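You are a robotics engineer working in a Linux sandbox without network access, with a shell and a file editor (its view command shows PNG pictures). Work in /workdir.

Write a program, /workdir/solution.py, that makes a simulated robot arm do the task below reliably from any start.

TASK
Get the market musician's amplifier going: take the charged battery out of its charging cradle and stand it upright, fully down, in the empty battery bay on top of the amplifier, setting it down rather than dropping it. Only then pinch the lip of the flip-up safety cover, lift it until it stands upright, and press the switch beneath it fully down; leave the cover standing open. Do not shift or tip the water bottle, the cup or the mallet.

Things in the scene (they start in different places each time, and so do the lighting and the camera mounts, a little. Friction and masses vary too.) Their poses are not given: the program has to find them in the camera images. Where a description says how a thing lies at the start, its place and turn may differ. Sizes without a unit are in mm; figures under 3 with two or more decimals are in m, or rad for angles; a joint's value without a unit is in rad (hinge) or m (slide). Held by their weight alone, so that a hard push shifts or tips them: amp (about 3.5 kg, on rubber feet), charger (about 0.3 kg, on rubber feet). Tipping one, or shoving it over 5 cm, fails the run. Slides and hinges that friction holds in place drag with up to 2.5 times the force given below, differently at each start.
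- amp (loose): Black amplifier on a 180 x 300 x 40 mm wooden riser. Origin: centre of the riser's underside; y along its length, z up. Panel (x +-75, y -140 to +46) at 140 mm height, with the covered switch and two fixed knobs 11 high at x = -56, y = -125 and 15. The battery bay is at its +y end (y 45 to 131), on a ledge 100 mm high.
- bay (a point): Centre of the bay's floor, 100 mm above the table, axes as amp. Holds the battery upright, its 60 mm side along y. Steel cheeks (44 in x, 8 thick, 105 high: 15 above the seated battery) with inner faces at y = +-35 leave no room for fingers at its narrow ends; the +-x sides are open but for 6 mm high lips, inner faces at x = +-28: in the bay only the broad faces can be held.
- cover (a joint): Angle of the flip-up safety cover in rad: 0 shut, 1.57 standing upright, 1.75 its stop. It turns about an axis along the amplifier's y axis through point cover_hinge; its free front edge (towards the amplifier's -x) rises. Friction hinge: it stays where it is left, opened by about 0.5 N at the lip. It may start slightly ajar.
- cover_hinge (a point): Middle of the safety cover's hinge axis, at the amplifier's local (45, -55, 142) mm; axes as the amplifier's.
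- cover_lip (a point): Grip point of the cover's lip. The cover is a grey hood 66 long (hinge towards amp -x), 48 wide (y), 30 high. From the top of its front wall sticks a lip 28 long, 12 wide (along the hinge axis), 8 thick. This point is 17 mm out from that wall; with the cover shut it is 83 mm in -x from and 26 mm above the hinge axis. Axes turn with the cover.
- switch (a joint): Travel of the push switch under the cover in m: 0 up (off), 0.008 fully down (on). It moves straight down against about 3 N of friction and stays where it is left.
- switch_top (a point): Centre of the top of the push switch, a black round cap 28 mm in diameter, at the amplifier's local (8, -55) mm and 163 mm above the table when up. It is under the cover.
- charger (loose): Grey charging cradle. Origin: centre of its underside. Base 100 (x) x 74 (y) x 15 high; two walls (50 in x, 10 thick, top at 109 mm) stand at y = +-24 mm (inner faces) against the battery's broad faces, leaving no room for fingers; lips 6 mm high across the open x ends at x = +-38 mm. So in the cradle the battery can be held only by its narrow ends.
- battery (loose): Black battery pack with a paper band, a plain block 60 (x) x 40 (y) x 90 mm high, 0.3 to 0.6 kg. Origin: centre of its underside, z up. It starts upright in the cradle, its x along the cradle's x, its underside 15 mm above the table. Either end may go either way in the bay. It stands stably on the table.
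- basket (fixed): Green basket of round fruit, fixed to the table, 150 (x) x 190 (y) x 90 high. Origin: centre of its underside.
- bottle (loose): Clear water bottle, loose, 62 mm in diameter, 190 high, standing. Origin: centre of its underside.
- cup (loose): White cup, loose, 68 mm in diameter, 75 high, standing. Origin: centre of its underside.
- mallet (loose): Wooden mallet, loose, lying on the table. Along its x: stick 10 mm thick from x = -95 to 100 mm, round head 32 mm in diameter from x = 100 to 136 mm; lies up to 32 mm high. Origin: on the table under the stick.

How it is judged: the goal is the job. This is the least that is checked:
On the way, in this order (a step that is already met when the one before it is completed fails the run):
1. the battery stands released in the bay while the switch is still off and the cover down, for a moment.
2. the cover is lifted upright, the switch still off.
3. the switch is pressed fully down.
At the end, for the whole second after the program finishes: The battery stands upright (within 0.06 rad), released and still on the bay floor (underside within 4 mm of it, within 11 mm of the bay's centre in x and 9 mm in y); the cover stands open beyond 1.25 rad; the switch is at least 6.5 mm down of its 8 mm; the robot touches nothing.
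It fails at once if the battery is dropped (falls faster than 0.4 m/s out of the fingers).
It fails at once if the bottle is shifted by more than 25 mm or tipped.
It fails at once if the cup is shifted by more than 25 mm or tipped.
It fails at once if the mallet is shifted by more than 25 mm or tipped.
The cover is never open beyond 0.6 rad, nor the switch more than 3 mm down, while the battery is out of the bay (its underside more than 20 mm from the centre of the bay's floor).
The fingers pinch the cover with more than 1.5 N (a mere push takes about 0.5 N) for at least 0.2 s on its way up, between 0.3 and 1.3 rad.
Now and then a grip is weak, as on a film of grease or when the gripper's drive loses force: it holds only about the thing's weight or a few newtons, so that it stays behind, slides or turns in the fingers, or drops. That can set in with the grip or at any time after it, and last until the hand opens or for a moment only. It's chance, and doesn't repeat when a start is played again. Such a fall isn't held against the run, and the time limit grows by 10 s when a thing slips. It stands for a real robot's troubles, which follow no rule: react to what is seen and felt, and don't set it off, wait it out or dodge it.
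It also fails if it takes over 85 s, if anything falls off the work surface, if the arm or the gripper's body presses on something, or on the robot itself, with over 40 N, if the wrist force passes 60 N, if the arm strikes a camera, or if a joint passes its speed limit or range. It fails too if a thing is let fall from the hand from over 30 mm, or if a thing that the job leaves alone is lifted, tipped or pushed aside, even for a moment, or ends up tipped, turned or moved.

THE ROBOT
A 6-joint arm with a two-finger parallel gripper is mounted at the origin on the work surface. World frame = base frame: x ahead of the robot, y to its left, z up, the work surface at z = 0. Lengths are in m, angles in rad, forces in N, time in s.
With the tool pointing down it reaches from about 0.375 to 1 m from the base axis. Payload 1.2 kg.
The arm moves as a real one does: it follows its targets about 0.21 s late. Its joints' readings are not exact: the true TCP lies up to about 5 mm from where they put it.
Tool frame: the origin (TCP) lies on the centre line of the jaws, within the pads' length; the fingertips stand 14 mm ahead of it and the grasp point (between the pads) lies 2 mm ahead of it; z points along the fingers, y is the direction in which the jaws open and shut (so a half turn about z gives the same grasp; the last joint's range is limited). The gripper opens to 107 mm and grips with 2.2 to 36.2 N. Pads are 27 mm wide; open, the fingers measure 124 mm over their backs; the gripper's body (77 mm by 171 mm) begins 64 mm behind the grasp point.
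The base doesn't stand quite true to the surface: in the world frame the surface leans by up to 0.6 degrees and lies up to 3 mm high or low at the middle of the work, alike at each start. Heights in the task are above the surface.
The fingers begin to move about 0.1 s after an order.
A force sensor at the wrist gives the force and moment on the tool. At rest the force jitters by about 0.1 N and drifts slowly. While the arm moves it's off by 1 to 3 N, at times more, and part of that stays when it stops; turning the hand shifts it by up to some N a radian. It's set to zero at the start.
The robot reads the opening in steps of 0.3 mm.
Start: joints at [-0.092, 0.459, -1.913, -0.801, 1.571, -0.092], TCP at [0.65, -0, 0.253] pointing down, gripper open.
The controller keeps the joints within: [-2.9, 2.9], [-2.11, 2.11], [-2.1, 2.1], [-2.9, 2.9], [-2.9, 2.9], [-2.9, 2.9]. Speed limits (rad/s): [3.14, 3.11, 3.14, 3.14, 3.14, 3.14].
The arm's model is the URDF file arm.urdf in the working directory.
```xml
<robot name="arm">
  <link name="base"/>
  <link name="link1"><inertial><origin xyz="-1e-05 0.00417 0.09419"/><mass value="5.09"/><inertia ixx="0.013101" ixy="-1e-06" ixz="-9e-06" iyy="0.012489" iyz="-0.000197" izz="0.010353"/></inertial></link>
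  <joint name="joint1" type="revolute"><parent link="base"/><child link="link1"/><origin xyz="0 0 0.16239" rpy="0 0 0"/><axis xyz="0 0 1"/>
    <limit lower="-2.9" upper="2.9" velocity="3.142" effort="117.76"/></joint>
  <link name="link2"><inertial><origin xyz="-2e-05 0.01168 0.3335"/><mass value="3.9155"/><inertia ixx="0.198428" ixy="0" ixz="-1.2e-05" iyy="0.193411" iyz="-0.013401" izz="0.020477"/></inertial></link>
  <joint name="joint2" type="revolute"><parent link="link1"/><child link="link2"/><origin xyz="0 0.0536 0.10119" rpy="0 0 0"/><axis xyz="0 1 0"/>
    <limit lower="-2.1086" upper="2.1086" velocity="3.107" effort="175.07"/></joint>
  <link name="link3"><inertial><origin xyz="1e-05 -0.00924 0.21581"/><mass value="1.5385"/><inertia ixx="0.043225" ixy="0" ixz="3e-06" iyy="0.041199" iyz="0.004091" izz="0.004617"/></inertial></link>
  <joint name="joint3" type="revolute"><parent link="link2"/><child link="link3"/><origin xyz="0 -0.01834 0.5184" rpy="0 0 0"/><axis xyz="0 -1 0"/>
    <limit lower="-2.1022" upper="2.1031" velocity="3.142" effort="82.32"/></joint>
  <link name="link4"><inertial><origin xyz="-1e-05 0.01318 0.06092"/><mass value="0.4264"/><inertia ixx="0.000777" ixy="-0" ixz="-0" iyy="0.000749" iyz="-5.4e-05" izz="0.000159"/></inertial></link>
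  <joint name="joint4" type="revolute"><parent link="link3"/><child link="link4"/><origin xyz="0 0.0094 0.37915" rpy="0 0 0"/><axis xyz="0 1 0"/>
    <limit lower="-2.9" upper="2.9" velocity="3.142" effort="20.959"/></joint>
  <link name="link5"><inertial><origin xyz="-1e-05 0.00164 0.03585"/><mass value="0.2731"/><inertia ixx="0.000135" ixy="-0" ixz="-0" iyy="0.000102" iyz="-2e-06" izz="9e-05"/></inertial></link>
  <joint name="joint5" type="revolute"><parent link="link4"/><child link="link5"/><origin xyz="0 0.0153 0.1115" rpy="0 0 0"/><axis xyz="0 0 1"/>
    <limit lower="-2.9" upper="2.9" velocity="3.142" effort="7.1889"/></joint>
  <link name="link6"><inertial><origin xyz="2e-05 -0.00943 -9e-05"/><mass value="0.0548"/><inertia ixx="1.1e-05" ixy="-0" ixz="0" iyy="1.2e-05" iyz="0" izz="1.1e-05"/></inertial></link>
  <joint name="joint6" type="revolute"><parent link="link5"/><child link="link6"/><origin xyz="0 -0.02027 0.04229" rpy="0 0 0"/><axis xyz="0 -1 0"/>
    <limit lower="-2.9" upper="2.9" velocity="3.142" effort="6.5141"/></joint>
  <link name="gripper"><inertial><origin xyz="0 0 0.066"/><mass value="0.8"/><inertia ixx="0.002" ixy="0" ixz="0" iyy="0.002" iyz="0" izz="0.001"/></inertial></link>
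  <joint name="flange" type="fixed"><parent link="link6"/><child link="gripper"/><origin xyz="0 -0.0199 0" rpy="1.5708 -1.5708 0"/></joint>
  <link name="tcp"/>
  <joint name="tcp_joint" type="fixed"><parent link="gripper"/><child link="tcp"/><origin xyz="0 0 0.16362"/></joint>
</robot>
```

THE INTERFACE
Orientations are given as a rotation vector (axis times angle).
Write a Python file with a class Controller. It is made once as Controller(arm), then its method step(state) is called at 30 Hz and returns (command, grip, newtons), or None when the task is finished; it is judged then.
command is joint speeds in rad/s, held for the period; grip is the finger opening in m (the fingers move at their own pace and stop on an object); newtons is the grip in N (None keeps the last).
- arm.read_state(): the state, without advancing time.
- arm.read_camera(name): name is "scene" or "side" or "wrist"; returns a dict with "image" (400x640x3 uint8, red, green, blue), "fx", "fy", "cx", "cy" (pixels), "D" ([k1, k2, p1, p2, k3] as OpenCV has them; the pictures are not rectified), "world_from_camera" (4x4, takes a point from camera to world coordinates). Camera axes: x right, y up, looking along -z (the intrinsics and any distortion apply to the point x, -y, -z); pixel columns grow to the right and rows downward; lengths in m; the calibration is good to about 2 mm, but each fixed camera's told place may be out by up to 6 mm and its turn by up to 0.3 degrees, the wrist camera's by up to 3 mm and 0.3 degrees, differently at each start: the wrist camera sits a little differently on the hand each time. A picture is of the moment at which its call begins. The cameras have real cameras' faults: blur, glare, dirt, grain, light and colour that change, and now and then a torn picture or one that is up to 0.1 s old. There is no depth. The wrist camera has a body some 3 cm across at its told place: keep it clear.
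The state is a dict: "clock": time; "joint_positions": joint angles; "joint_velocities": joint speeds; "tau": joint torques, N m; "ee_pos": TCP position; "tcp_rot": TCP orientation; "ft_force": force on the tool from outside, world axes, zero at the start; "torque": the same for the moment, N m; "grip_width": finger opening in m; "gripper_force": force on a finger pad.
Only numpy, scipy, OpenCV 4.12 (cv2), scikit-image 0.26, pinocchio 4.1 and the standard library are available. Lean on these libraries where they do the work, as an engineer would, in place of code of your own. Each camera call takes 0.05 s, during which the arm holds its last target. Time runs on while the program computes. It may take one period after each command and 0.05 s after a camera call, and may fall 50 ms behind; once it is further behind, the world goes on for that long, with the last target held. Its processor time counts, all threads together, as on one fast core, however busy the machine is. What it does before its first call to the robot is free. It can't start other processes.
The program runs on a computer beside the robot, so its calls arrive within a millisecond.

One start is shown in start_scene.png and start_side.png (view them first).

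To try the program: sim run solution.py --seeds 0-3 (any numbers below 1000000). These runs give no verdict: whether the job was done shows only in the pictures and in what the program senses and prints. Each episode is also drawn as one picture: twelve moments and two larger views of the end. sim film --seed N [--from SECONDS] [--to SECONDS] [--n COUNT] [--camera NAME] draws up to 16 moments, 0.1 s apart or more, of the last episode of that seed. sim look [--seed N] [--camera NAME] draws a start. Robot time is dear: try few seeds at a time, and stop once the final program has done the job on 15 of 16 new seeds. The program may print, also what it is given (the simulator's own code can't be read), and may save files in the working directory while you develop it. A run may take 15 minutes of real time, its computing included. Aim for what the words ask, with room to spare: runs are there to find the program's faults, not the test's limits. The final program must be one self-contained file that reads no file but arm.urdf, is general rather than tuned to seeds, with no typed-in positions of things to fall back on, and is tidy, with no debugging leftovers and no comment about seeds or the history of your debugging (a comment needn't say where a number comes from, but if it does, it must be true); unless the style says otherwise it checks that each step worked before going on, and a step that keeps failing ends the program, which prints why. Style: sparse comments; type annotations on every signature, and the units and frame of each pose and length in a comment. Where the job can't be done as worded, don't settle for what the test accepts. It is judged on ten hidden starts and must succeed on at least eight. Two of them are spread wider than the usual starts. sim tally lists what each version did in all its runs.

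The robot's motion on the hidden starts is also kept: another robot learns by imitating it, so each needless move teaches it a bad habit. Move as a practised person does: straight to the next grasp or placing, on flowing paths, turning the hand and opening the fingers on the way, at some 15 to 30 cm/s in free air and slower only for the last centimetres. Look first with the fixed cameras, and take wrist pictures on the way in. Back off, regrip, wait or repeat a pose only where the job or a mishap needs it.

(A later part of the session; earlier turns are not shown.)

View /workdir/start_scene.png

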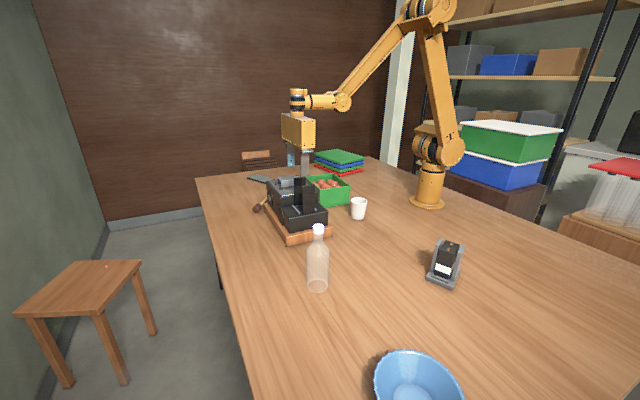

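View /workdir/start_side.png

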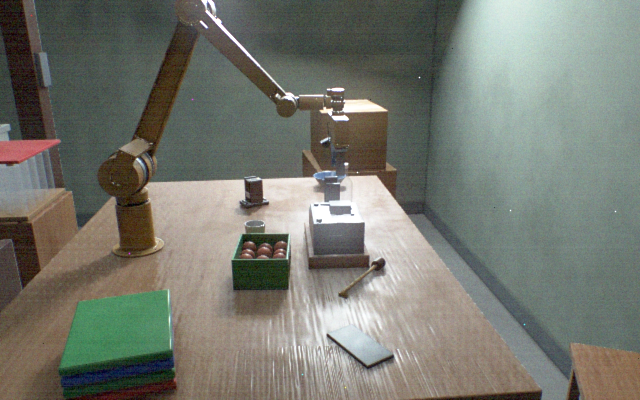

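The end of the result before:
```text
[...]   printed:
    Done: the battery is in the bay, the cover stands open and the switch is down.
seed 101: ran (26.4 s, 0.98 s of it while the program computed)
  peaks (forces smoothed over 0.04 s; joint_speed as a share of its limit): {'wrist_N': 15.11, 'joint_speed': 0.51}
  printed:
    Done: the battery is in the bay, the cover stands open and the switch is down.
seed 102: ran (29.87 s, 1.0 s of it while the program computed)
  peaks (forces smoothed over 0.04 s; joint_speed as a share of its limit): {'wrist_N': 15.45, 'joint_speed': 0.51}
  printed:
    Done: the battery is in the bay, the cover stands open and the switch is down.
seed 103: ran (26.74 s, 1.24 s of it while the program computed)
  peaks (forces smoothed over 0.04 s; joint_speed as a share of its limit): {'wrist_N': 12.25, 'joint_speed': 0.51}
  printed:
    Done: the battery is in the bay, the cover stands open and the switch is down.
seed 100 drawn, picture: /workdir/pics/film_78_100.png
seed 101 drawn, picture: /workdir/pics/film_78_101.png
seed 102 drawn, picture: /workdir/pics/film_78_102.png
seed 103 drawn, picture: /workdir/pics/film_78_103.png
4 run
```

```bash
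cd /workdir; cat > ends.py <<'E'
import sys,glob,cv2,numpy as np,os
rows=[]
for s in sys.argv[1:]:
    im=cv2.imread(max(glob.glob(f'pics/film_*_{s}.png'),key=os.path.getmtime))
    r=np.hstack([np.vstack([im[:225,:300],im[450:675,900:]]),im[675:1125]]); cv2.putText(r,s,(310,440),0,1,(0,255,255),2); rows.append(r)
cv2.imwrite('pics/a.png',np.vstack(rows))
E
python ends.py 100 101 102 103
```

View /workdir/pics/a.png

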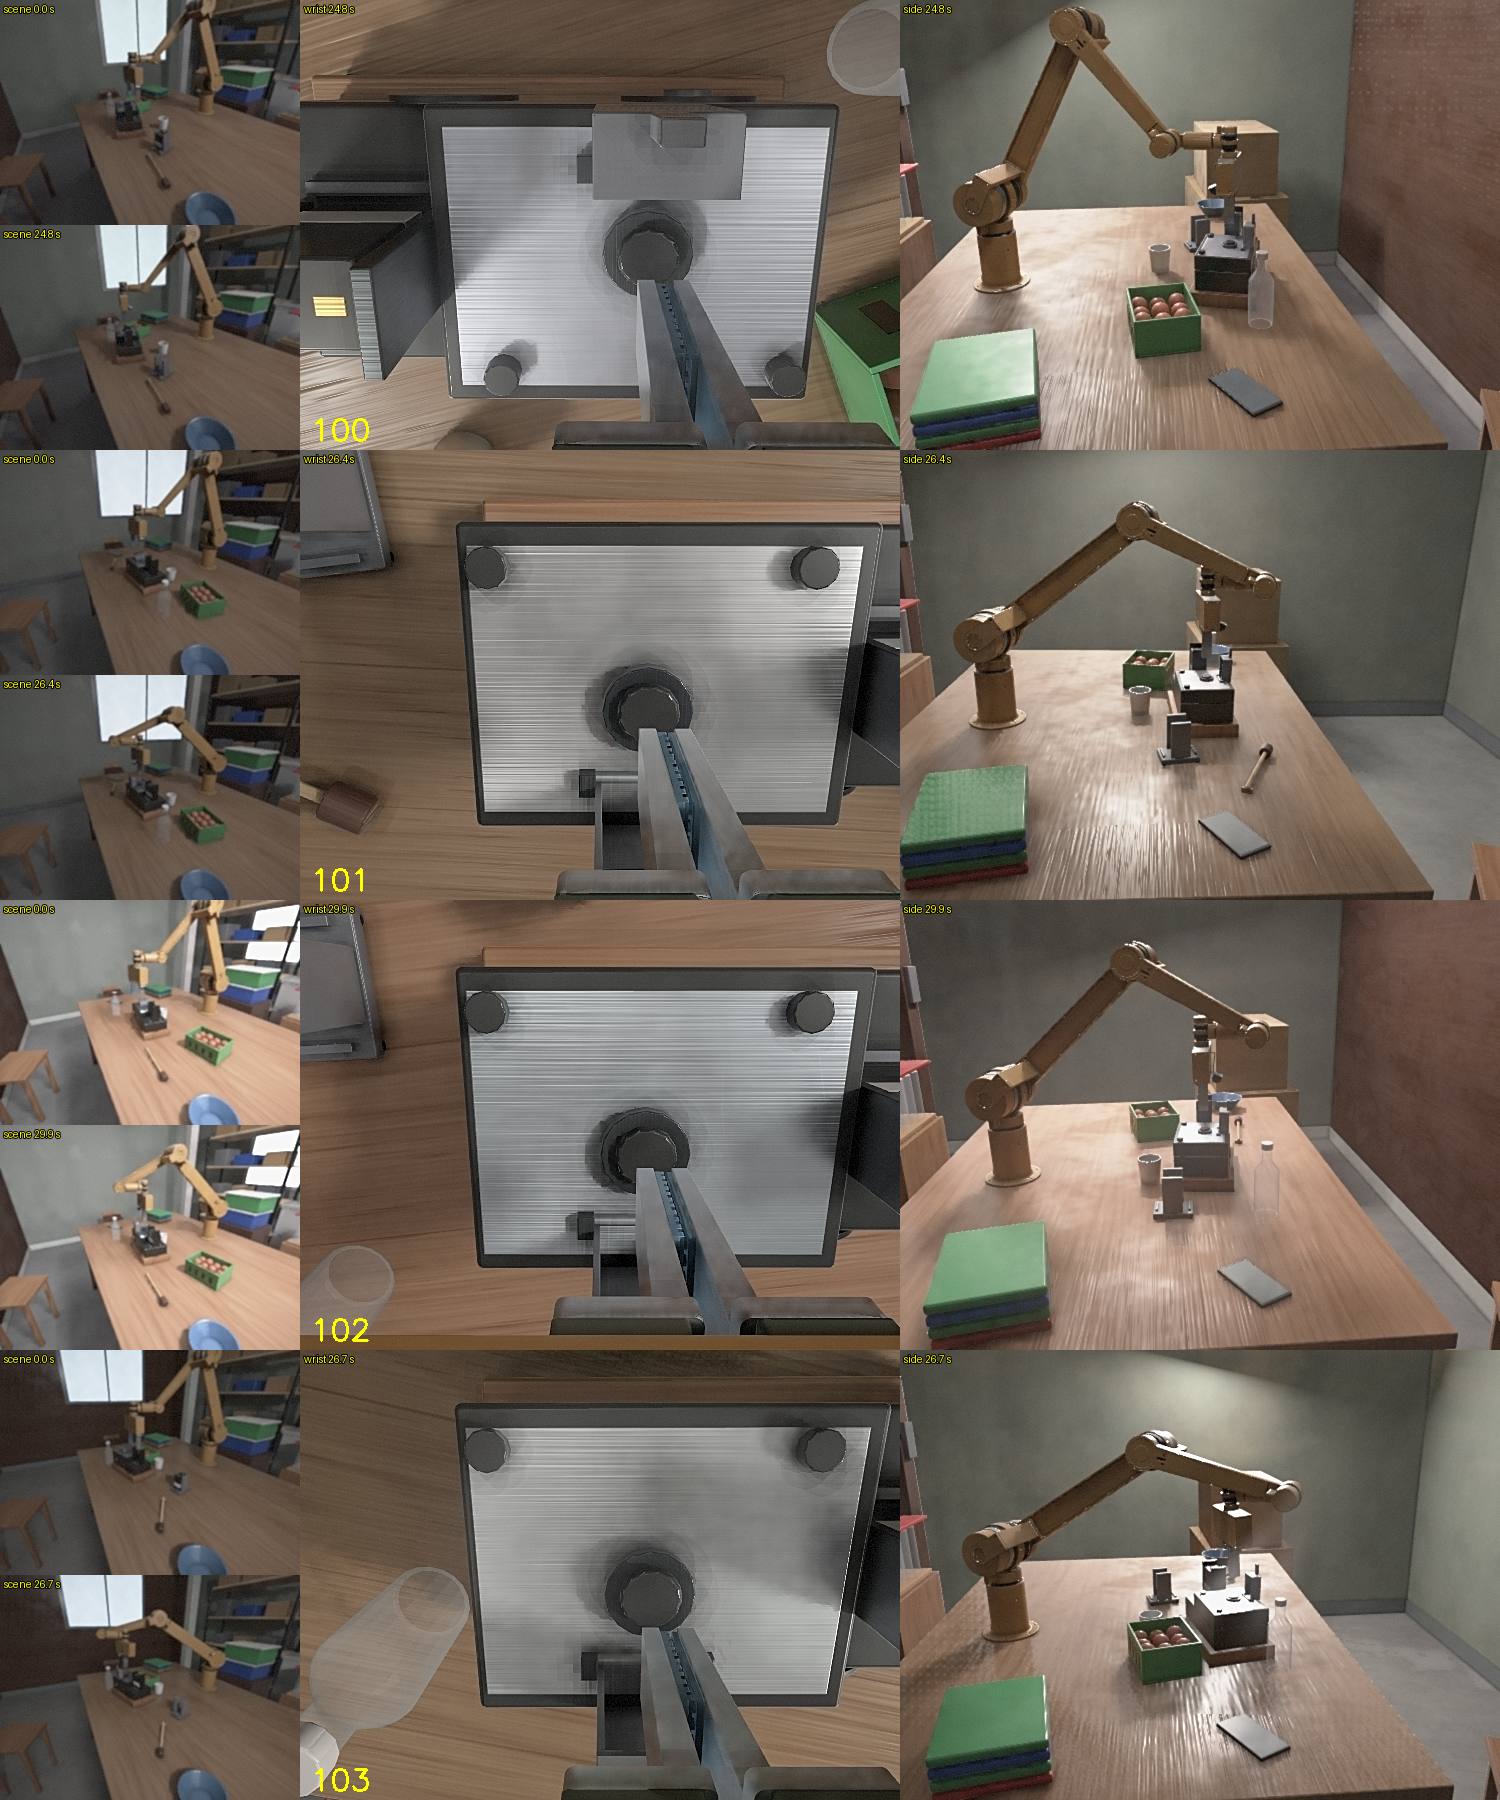

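```bash
cd /workdir; sim run solution.py --seeds 104-109 | grep -v drawn; python ends.py 104 105 106 107 108 109; python -c "
import cv2;i=cv2.imread('pics/a.png');cv2.imwrite('pics/a.png',cv2.resize(i,None,fx=.75,fy=.75,interpolation=cv2.INTER_AREA))"
```

View /workdir/pics/a.png

```text
seed 104: ran (26.01 s, 1.19 s of it while the program computed)
  peaks (forces smoothed over 0.04 s; joint_speed as a share of its limit): {'wrist_N': 20.26, 'joint_speed': 0.51}
  printed:
    Done: the battery is in the bay, the cover stands open and the switch is down.
seed 105: ran (27.23 s, 1.32 s of it while the program computed)
  peaks (forces smoothed over 0.04 s; joint_speed as a share of its limit): {'wrist_N': 12.74, 'joint_speed': 0.51}
  printed:
    Done: the battery is in the bay, the cover stands open and the switch is down.
seed 106: ran (24.71 s, 0.94 s of it while the program computed)
  peaks (forces smoothed over 0.04 s; joint_speed as a share of its limit): {'wrist_N': 22.17, 'joint_speed': 0.51}
  printed:
    Done: the battery is in the bay, the cover stands open and the switch is down.
seed 107: ran (27.11 s, 1.48 s of it while the program computed)
  peaks (forces smoothed over 0.04 s; joint_speed as a share of its limit): {'wrist_N': 13.53, 'joint_speed': 0.51}
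  printed:
    Done: the battery is in the bay, the cover stands open and the switch is down.
seed 108: ran (26.87 s, 0.94 s of it while the program computed)
  peaks (forces smoothed over 0.04 s; joint_speed as a share of its limit): {'wrist_N': 14.51, 'joint_speed': 0.51}
  printed:
    Done: the battery is in the bay, the cover stands open and the switch is down.
seed 109: ran (27.47 s, 1.01 s of it while the program computed)
  peaks (forces smoothed over 0.04 s; joint_speed as a share of its limit): {'wrist_N': 14.78, 'joint_speed': 0.51}
  printed:
    Done: the battery is in the bay, the cover stands open and the switch is down.
6 run
```

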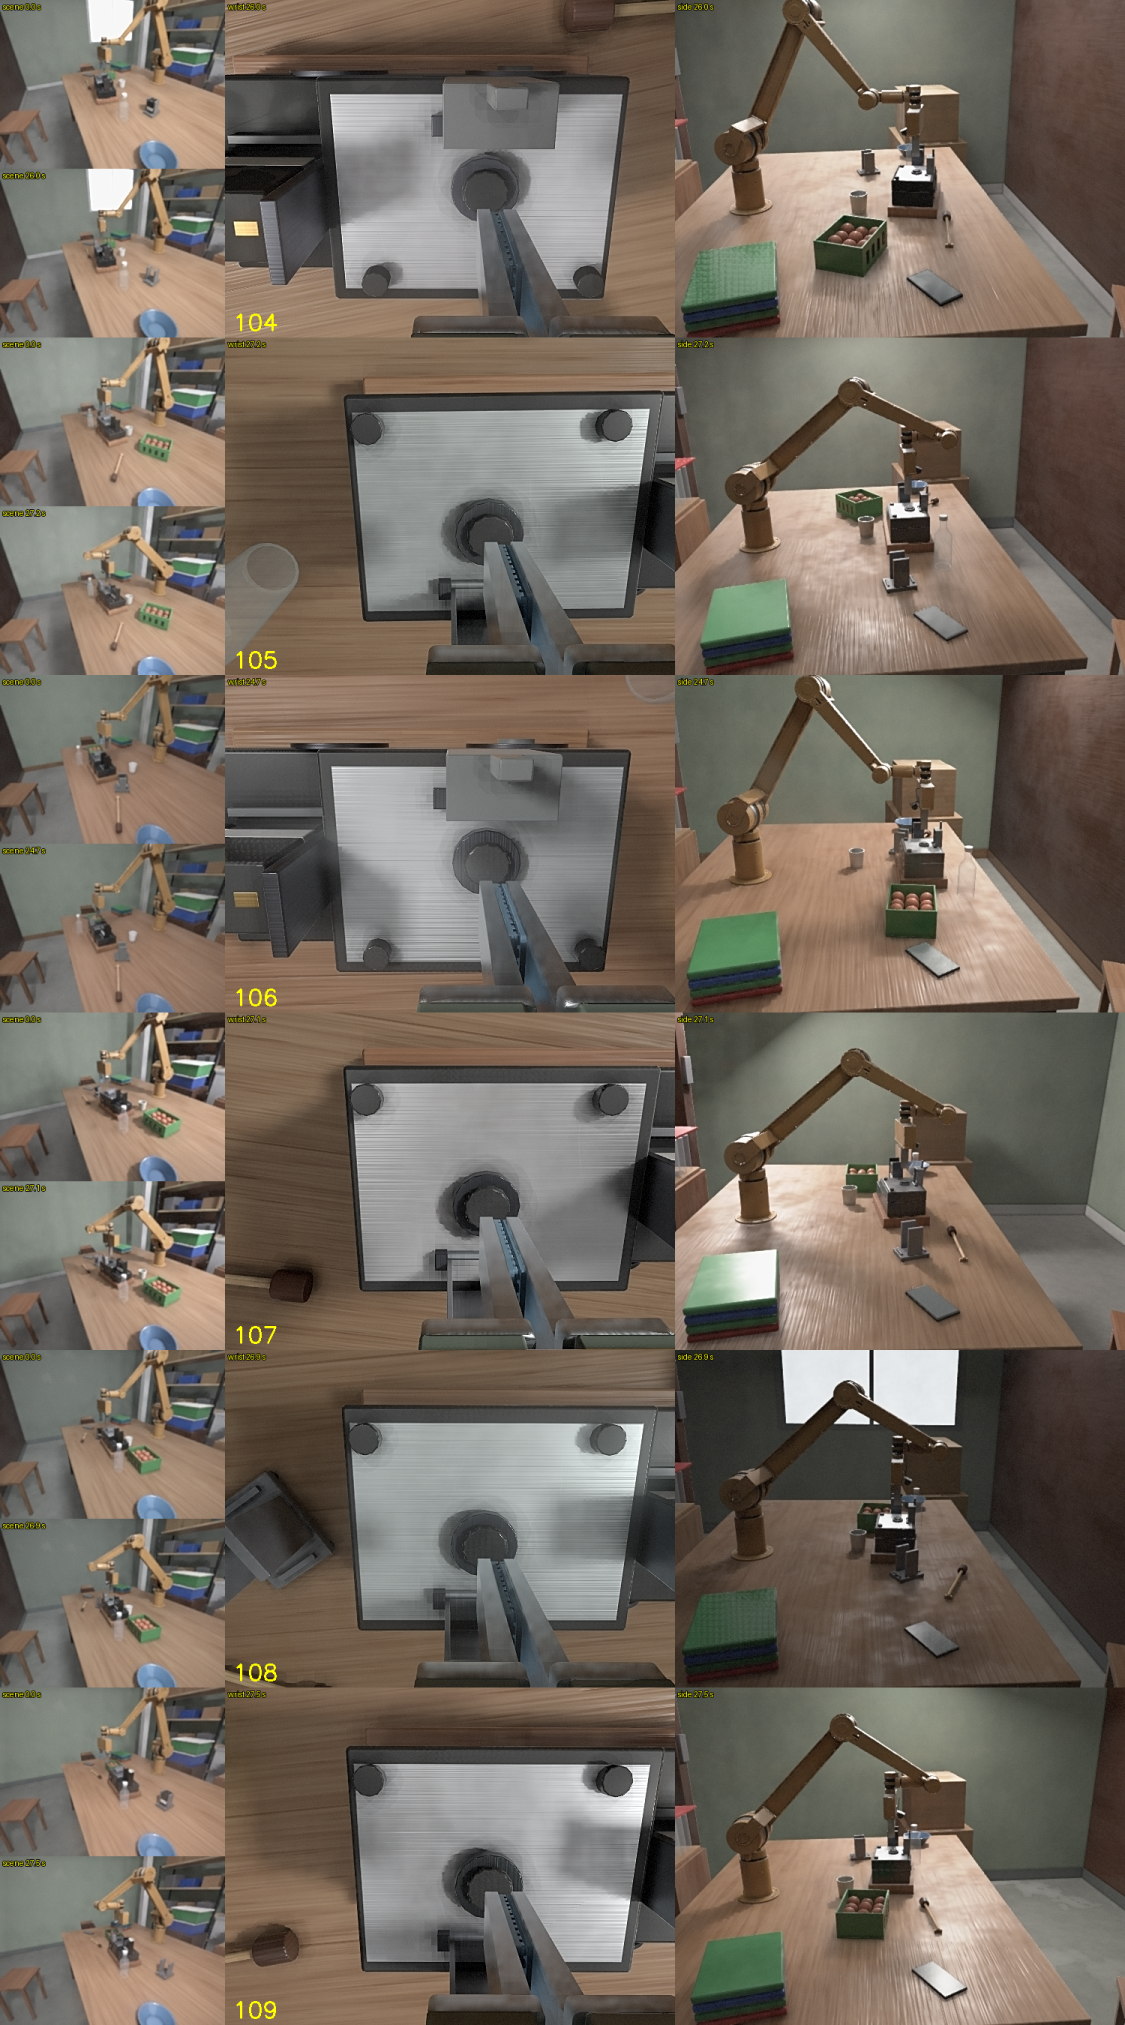

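```bash
cd /workdir; sim run solution.py --seeds 110-115 | grep -v drawn; python ends.py 110 111 112 113 114 115; python -c "
import cv2;i=cv2.imread('pics/a.png');cv2.imwrite('pics/a.png',cv2.resize(i,None,fx=.75,fy=.75,interpolation=cv2.INTER_AREA))"
```

View /workdir/pics/a.png

```text
seed 110: ran (25.08 s, 1.27 s of it while the program computed)
  peaks (forces smoothed over 0.04 s; joint_speed as a share of its limit): {'wrist_N': 22.26, 'joint_speed': 0.51}
  printed:
    Done: the battery is in the bay, the cover stands open and the switch is down.
seed 111: ran (30.5 s, 0.88 s of it while the program computed)
  peaks (forces smoothed over 0.04 s; joint_speed as a share of its limit): {'wrist_N': 13.72, 'joint_speed': 0.51}
  printed:
    At 7.7 s the grip was weak, and the battery was put back; looking for it.
    Done: the battery is in the bay, the cover stands open and the switch is down.
seed 112: ran (30.09 s, 1.32 s of it while the program computed)
  peaks (forces smoothed over 0.04 s; joint_speed as a share of its limit): {'wrist_N': 21.64, 'joint_speed': 0.51}
  printed:
    Done: the battery is in the bay, the cover stands open and the switch is down.
seed 113: ran (29.53 s, 1.43 s of it while the program computed)
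  peaks (forces smoothed over 0.04 s; joint_speed as a share of its limit): {'wrist_N': 12.6, 'joint_speed': 0.51}
  printed:
    At 6.8 s the battery slipped out of the fingers; looking for it.
    Done: the battery is in the bay, the cover stands open and the switch is down.
seed 114: ran (26.43 s, 0.78 s of it while the program computed)
  peaks (forces smoothed over 0.04 s; joint_speed as a share of its limit): {'wrist_N': 13.79, 'joint_speed': 0.51}
  printed:
    Done: the battery is in the bay, the cover stands open and the switch is down.
seed 115: ran (26.47 s, 1.18 s of it while the program computed)
  peaks (forces smoothed over 0.04 s; joint_speed as a share of its limit): {'wrist_N': 23.76, 'joint_speed': 0.51}
  printed:
    Done: the battery is in the bay, the cover stands open and the switch is down.
6 run
```

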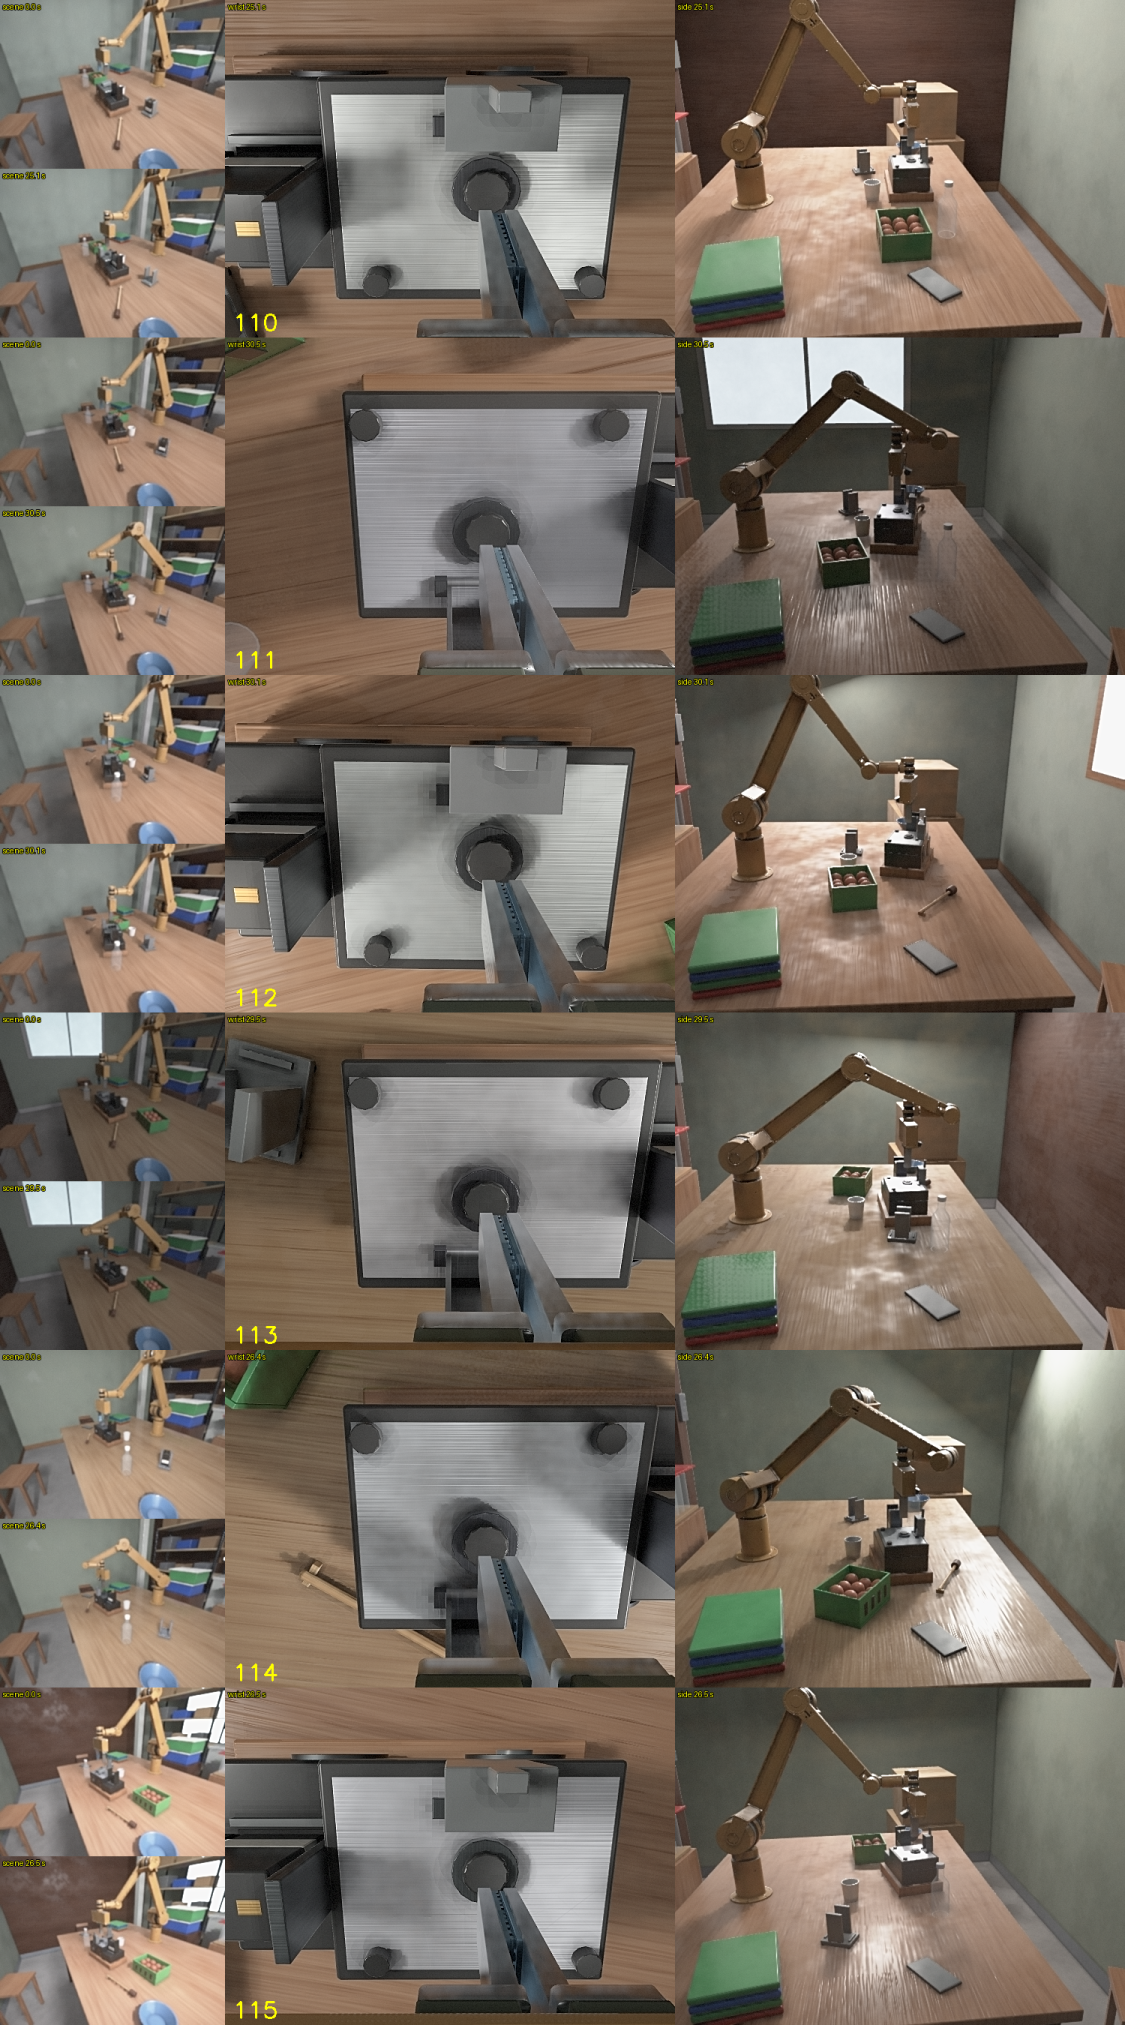

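```bash
cd /workdir; sim film --seed 111 --from 5.6 --to 10 --n 12 --camera wrist; sim film --seed 113 --from 5.4 --to 9.4 --n 12 --camera wrist; sim film --seed 112 --from 0 --to 20 --n 16 --camera scene; sim tally | tail -25
```

```text
picture: /workdir/pics/part_2_111.png
picture: /workdir/pics/part_3_113.png
picture: /workdir/pics/part_4_112.png
version 1, cap.py: 2 runs, on seeds 0-1; peak wrist force 0 N, highest fall 0 mm, largest shift of a thing to be left alone 0 mm
version 2, cap.py: 40 runs, on seeds 0-39; peak wrist force 0 N, highest fall 0 mm, largest shift of a thing to be left alone 0 mm
version 3, dev.py: 1 runs, on seeds 1; peak wrist force 17 N, highest fall 69 mm, largest shift of a thing to be left alone 0 mm
version 4, dev.py: 2 runs, on seeds 1-2; peak wrist force 30 N, highest fall 0 mm, largest shift of a thing to be left alone 0 mm
version 5, dev.py: 8 runs, on seeds 2-9; peak wrist force 29 N, highest fall 0 mm, largest shift of a thing to be left alone 0 mm
version 6, dev.py: 4 runs, on seeds 10-13; peak wrist force 36 N, highest fall 30 mm, largest shift of a thing to be left alone 0 mm
version 7, dev.py: 4 runs, on seeds 14-17; peak wrist force 24 N, highest fall 0 mm, largest shift of a thing to be left alone 4 mm
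version 8, dev.py: 4 runs, on seeds 16,18-20; peak wrist force 38 N, highest fall 149 mm, largest shift of a thing to be left alone 0 mm
version 9, dev.py: 3 runs, on seeds 18,24,34; peak wrist force 15 N, highest fall 0 mm, largest shift of a thing to be left alone 0 mm
version 10, dev.py: 3 runs, on seeds 18,20,22; peak wrist force 45 N, highest fall 93 mm, largest shift of a thing to be left alone 0 mm
version 11, dev.py: 3 runs, on seeds 20,23,25; peak wrist force 30 N, highest fall 220 mm, largest shift of a thing to be left alone 18 mm
version 12, solution.py as it stands: 16 runs, on seeds 100-115; peak wrist force 24 N, highest fall 0 mm, largest shift of a thing to be left alone 0 mm
```

View /workdir/pics/part_2_111.png

View /workdir/pics/part_3_113.png

View /workdir/pics/part_4_112.png

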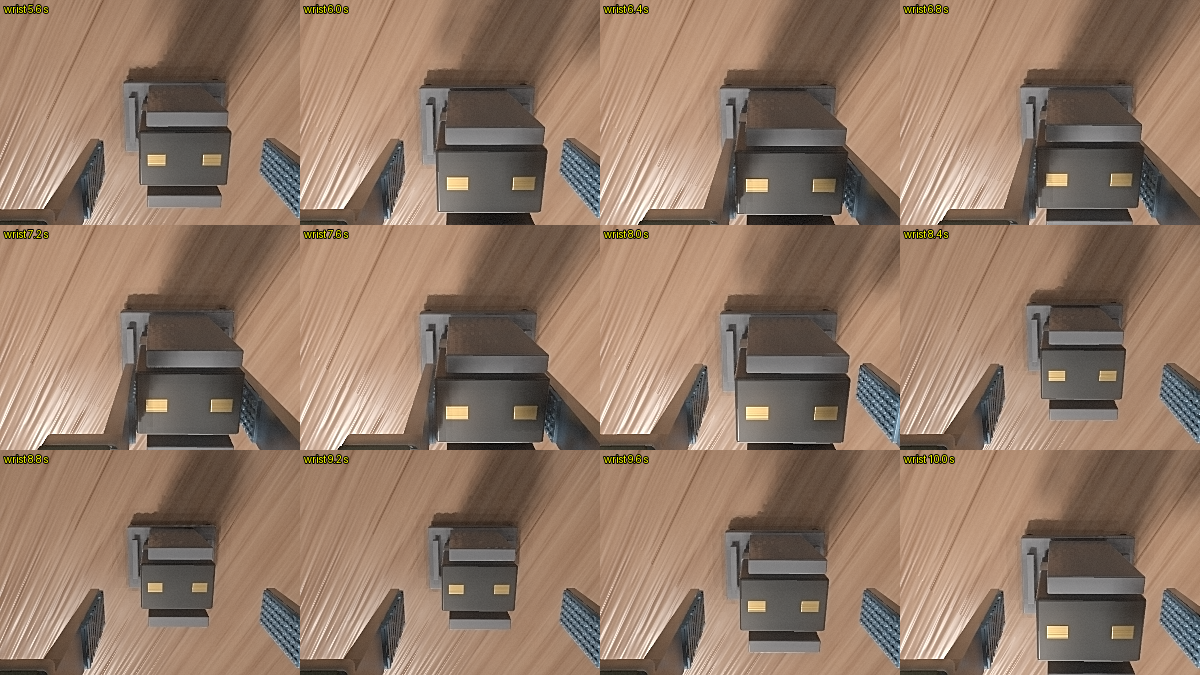

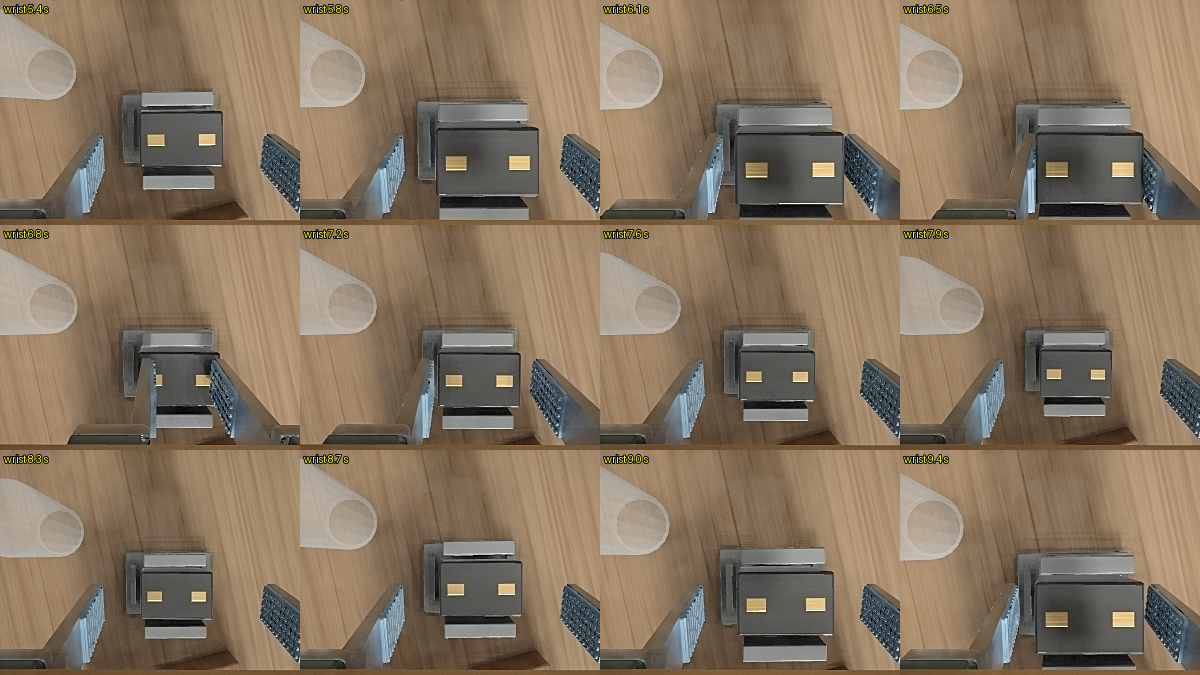

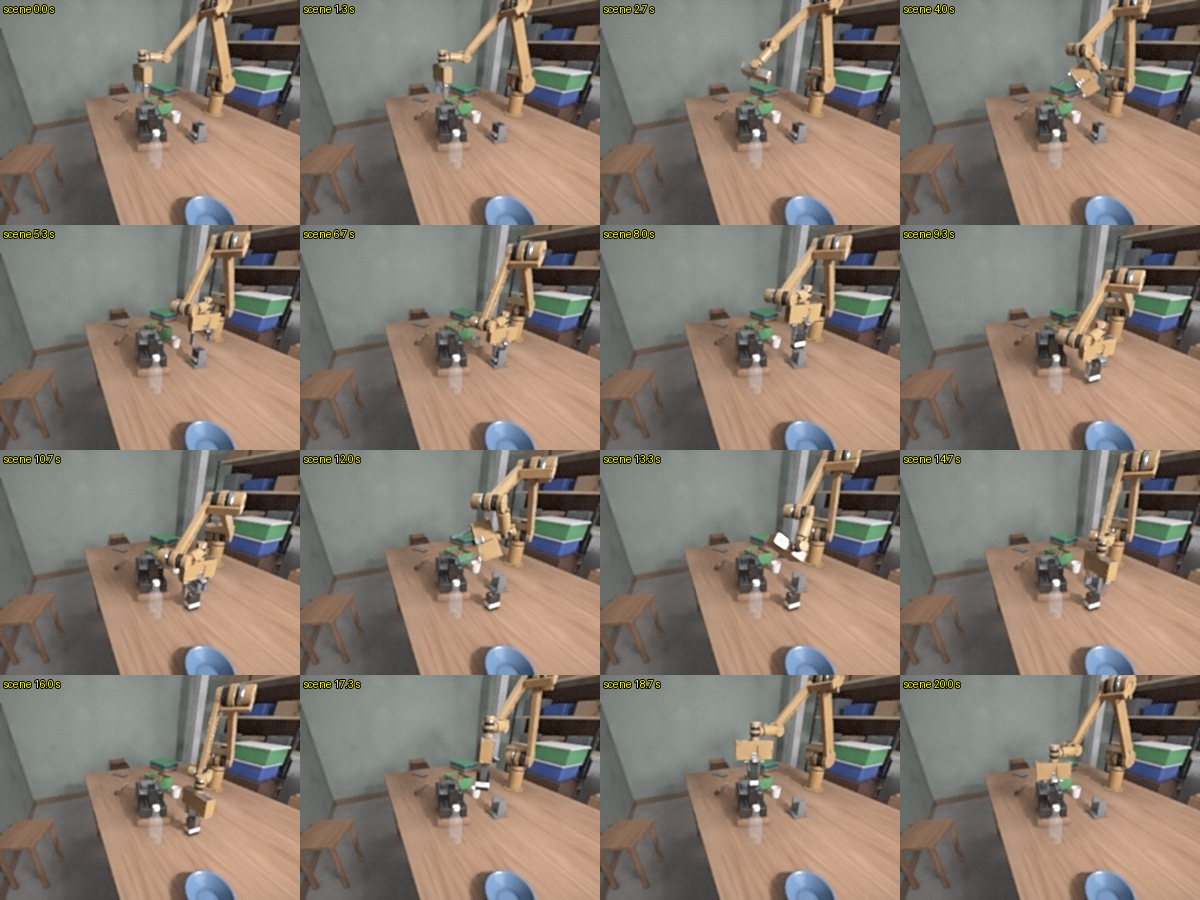

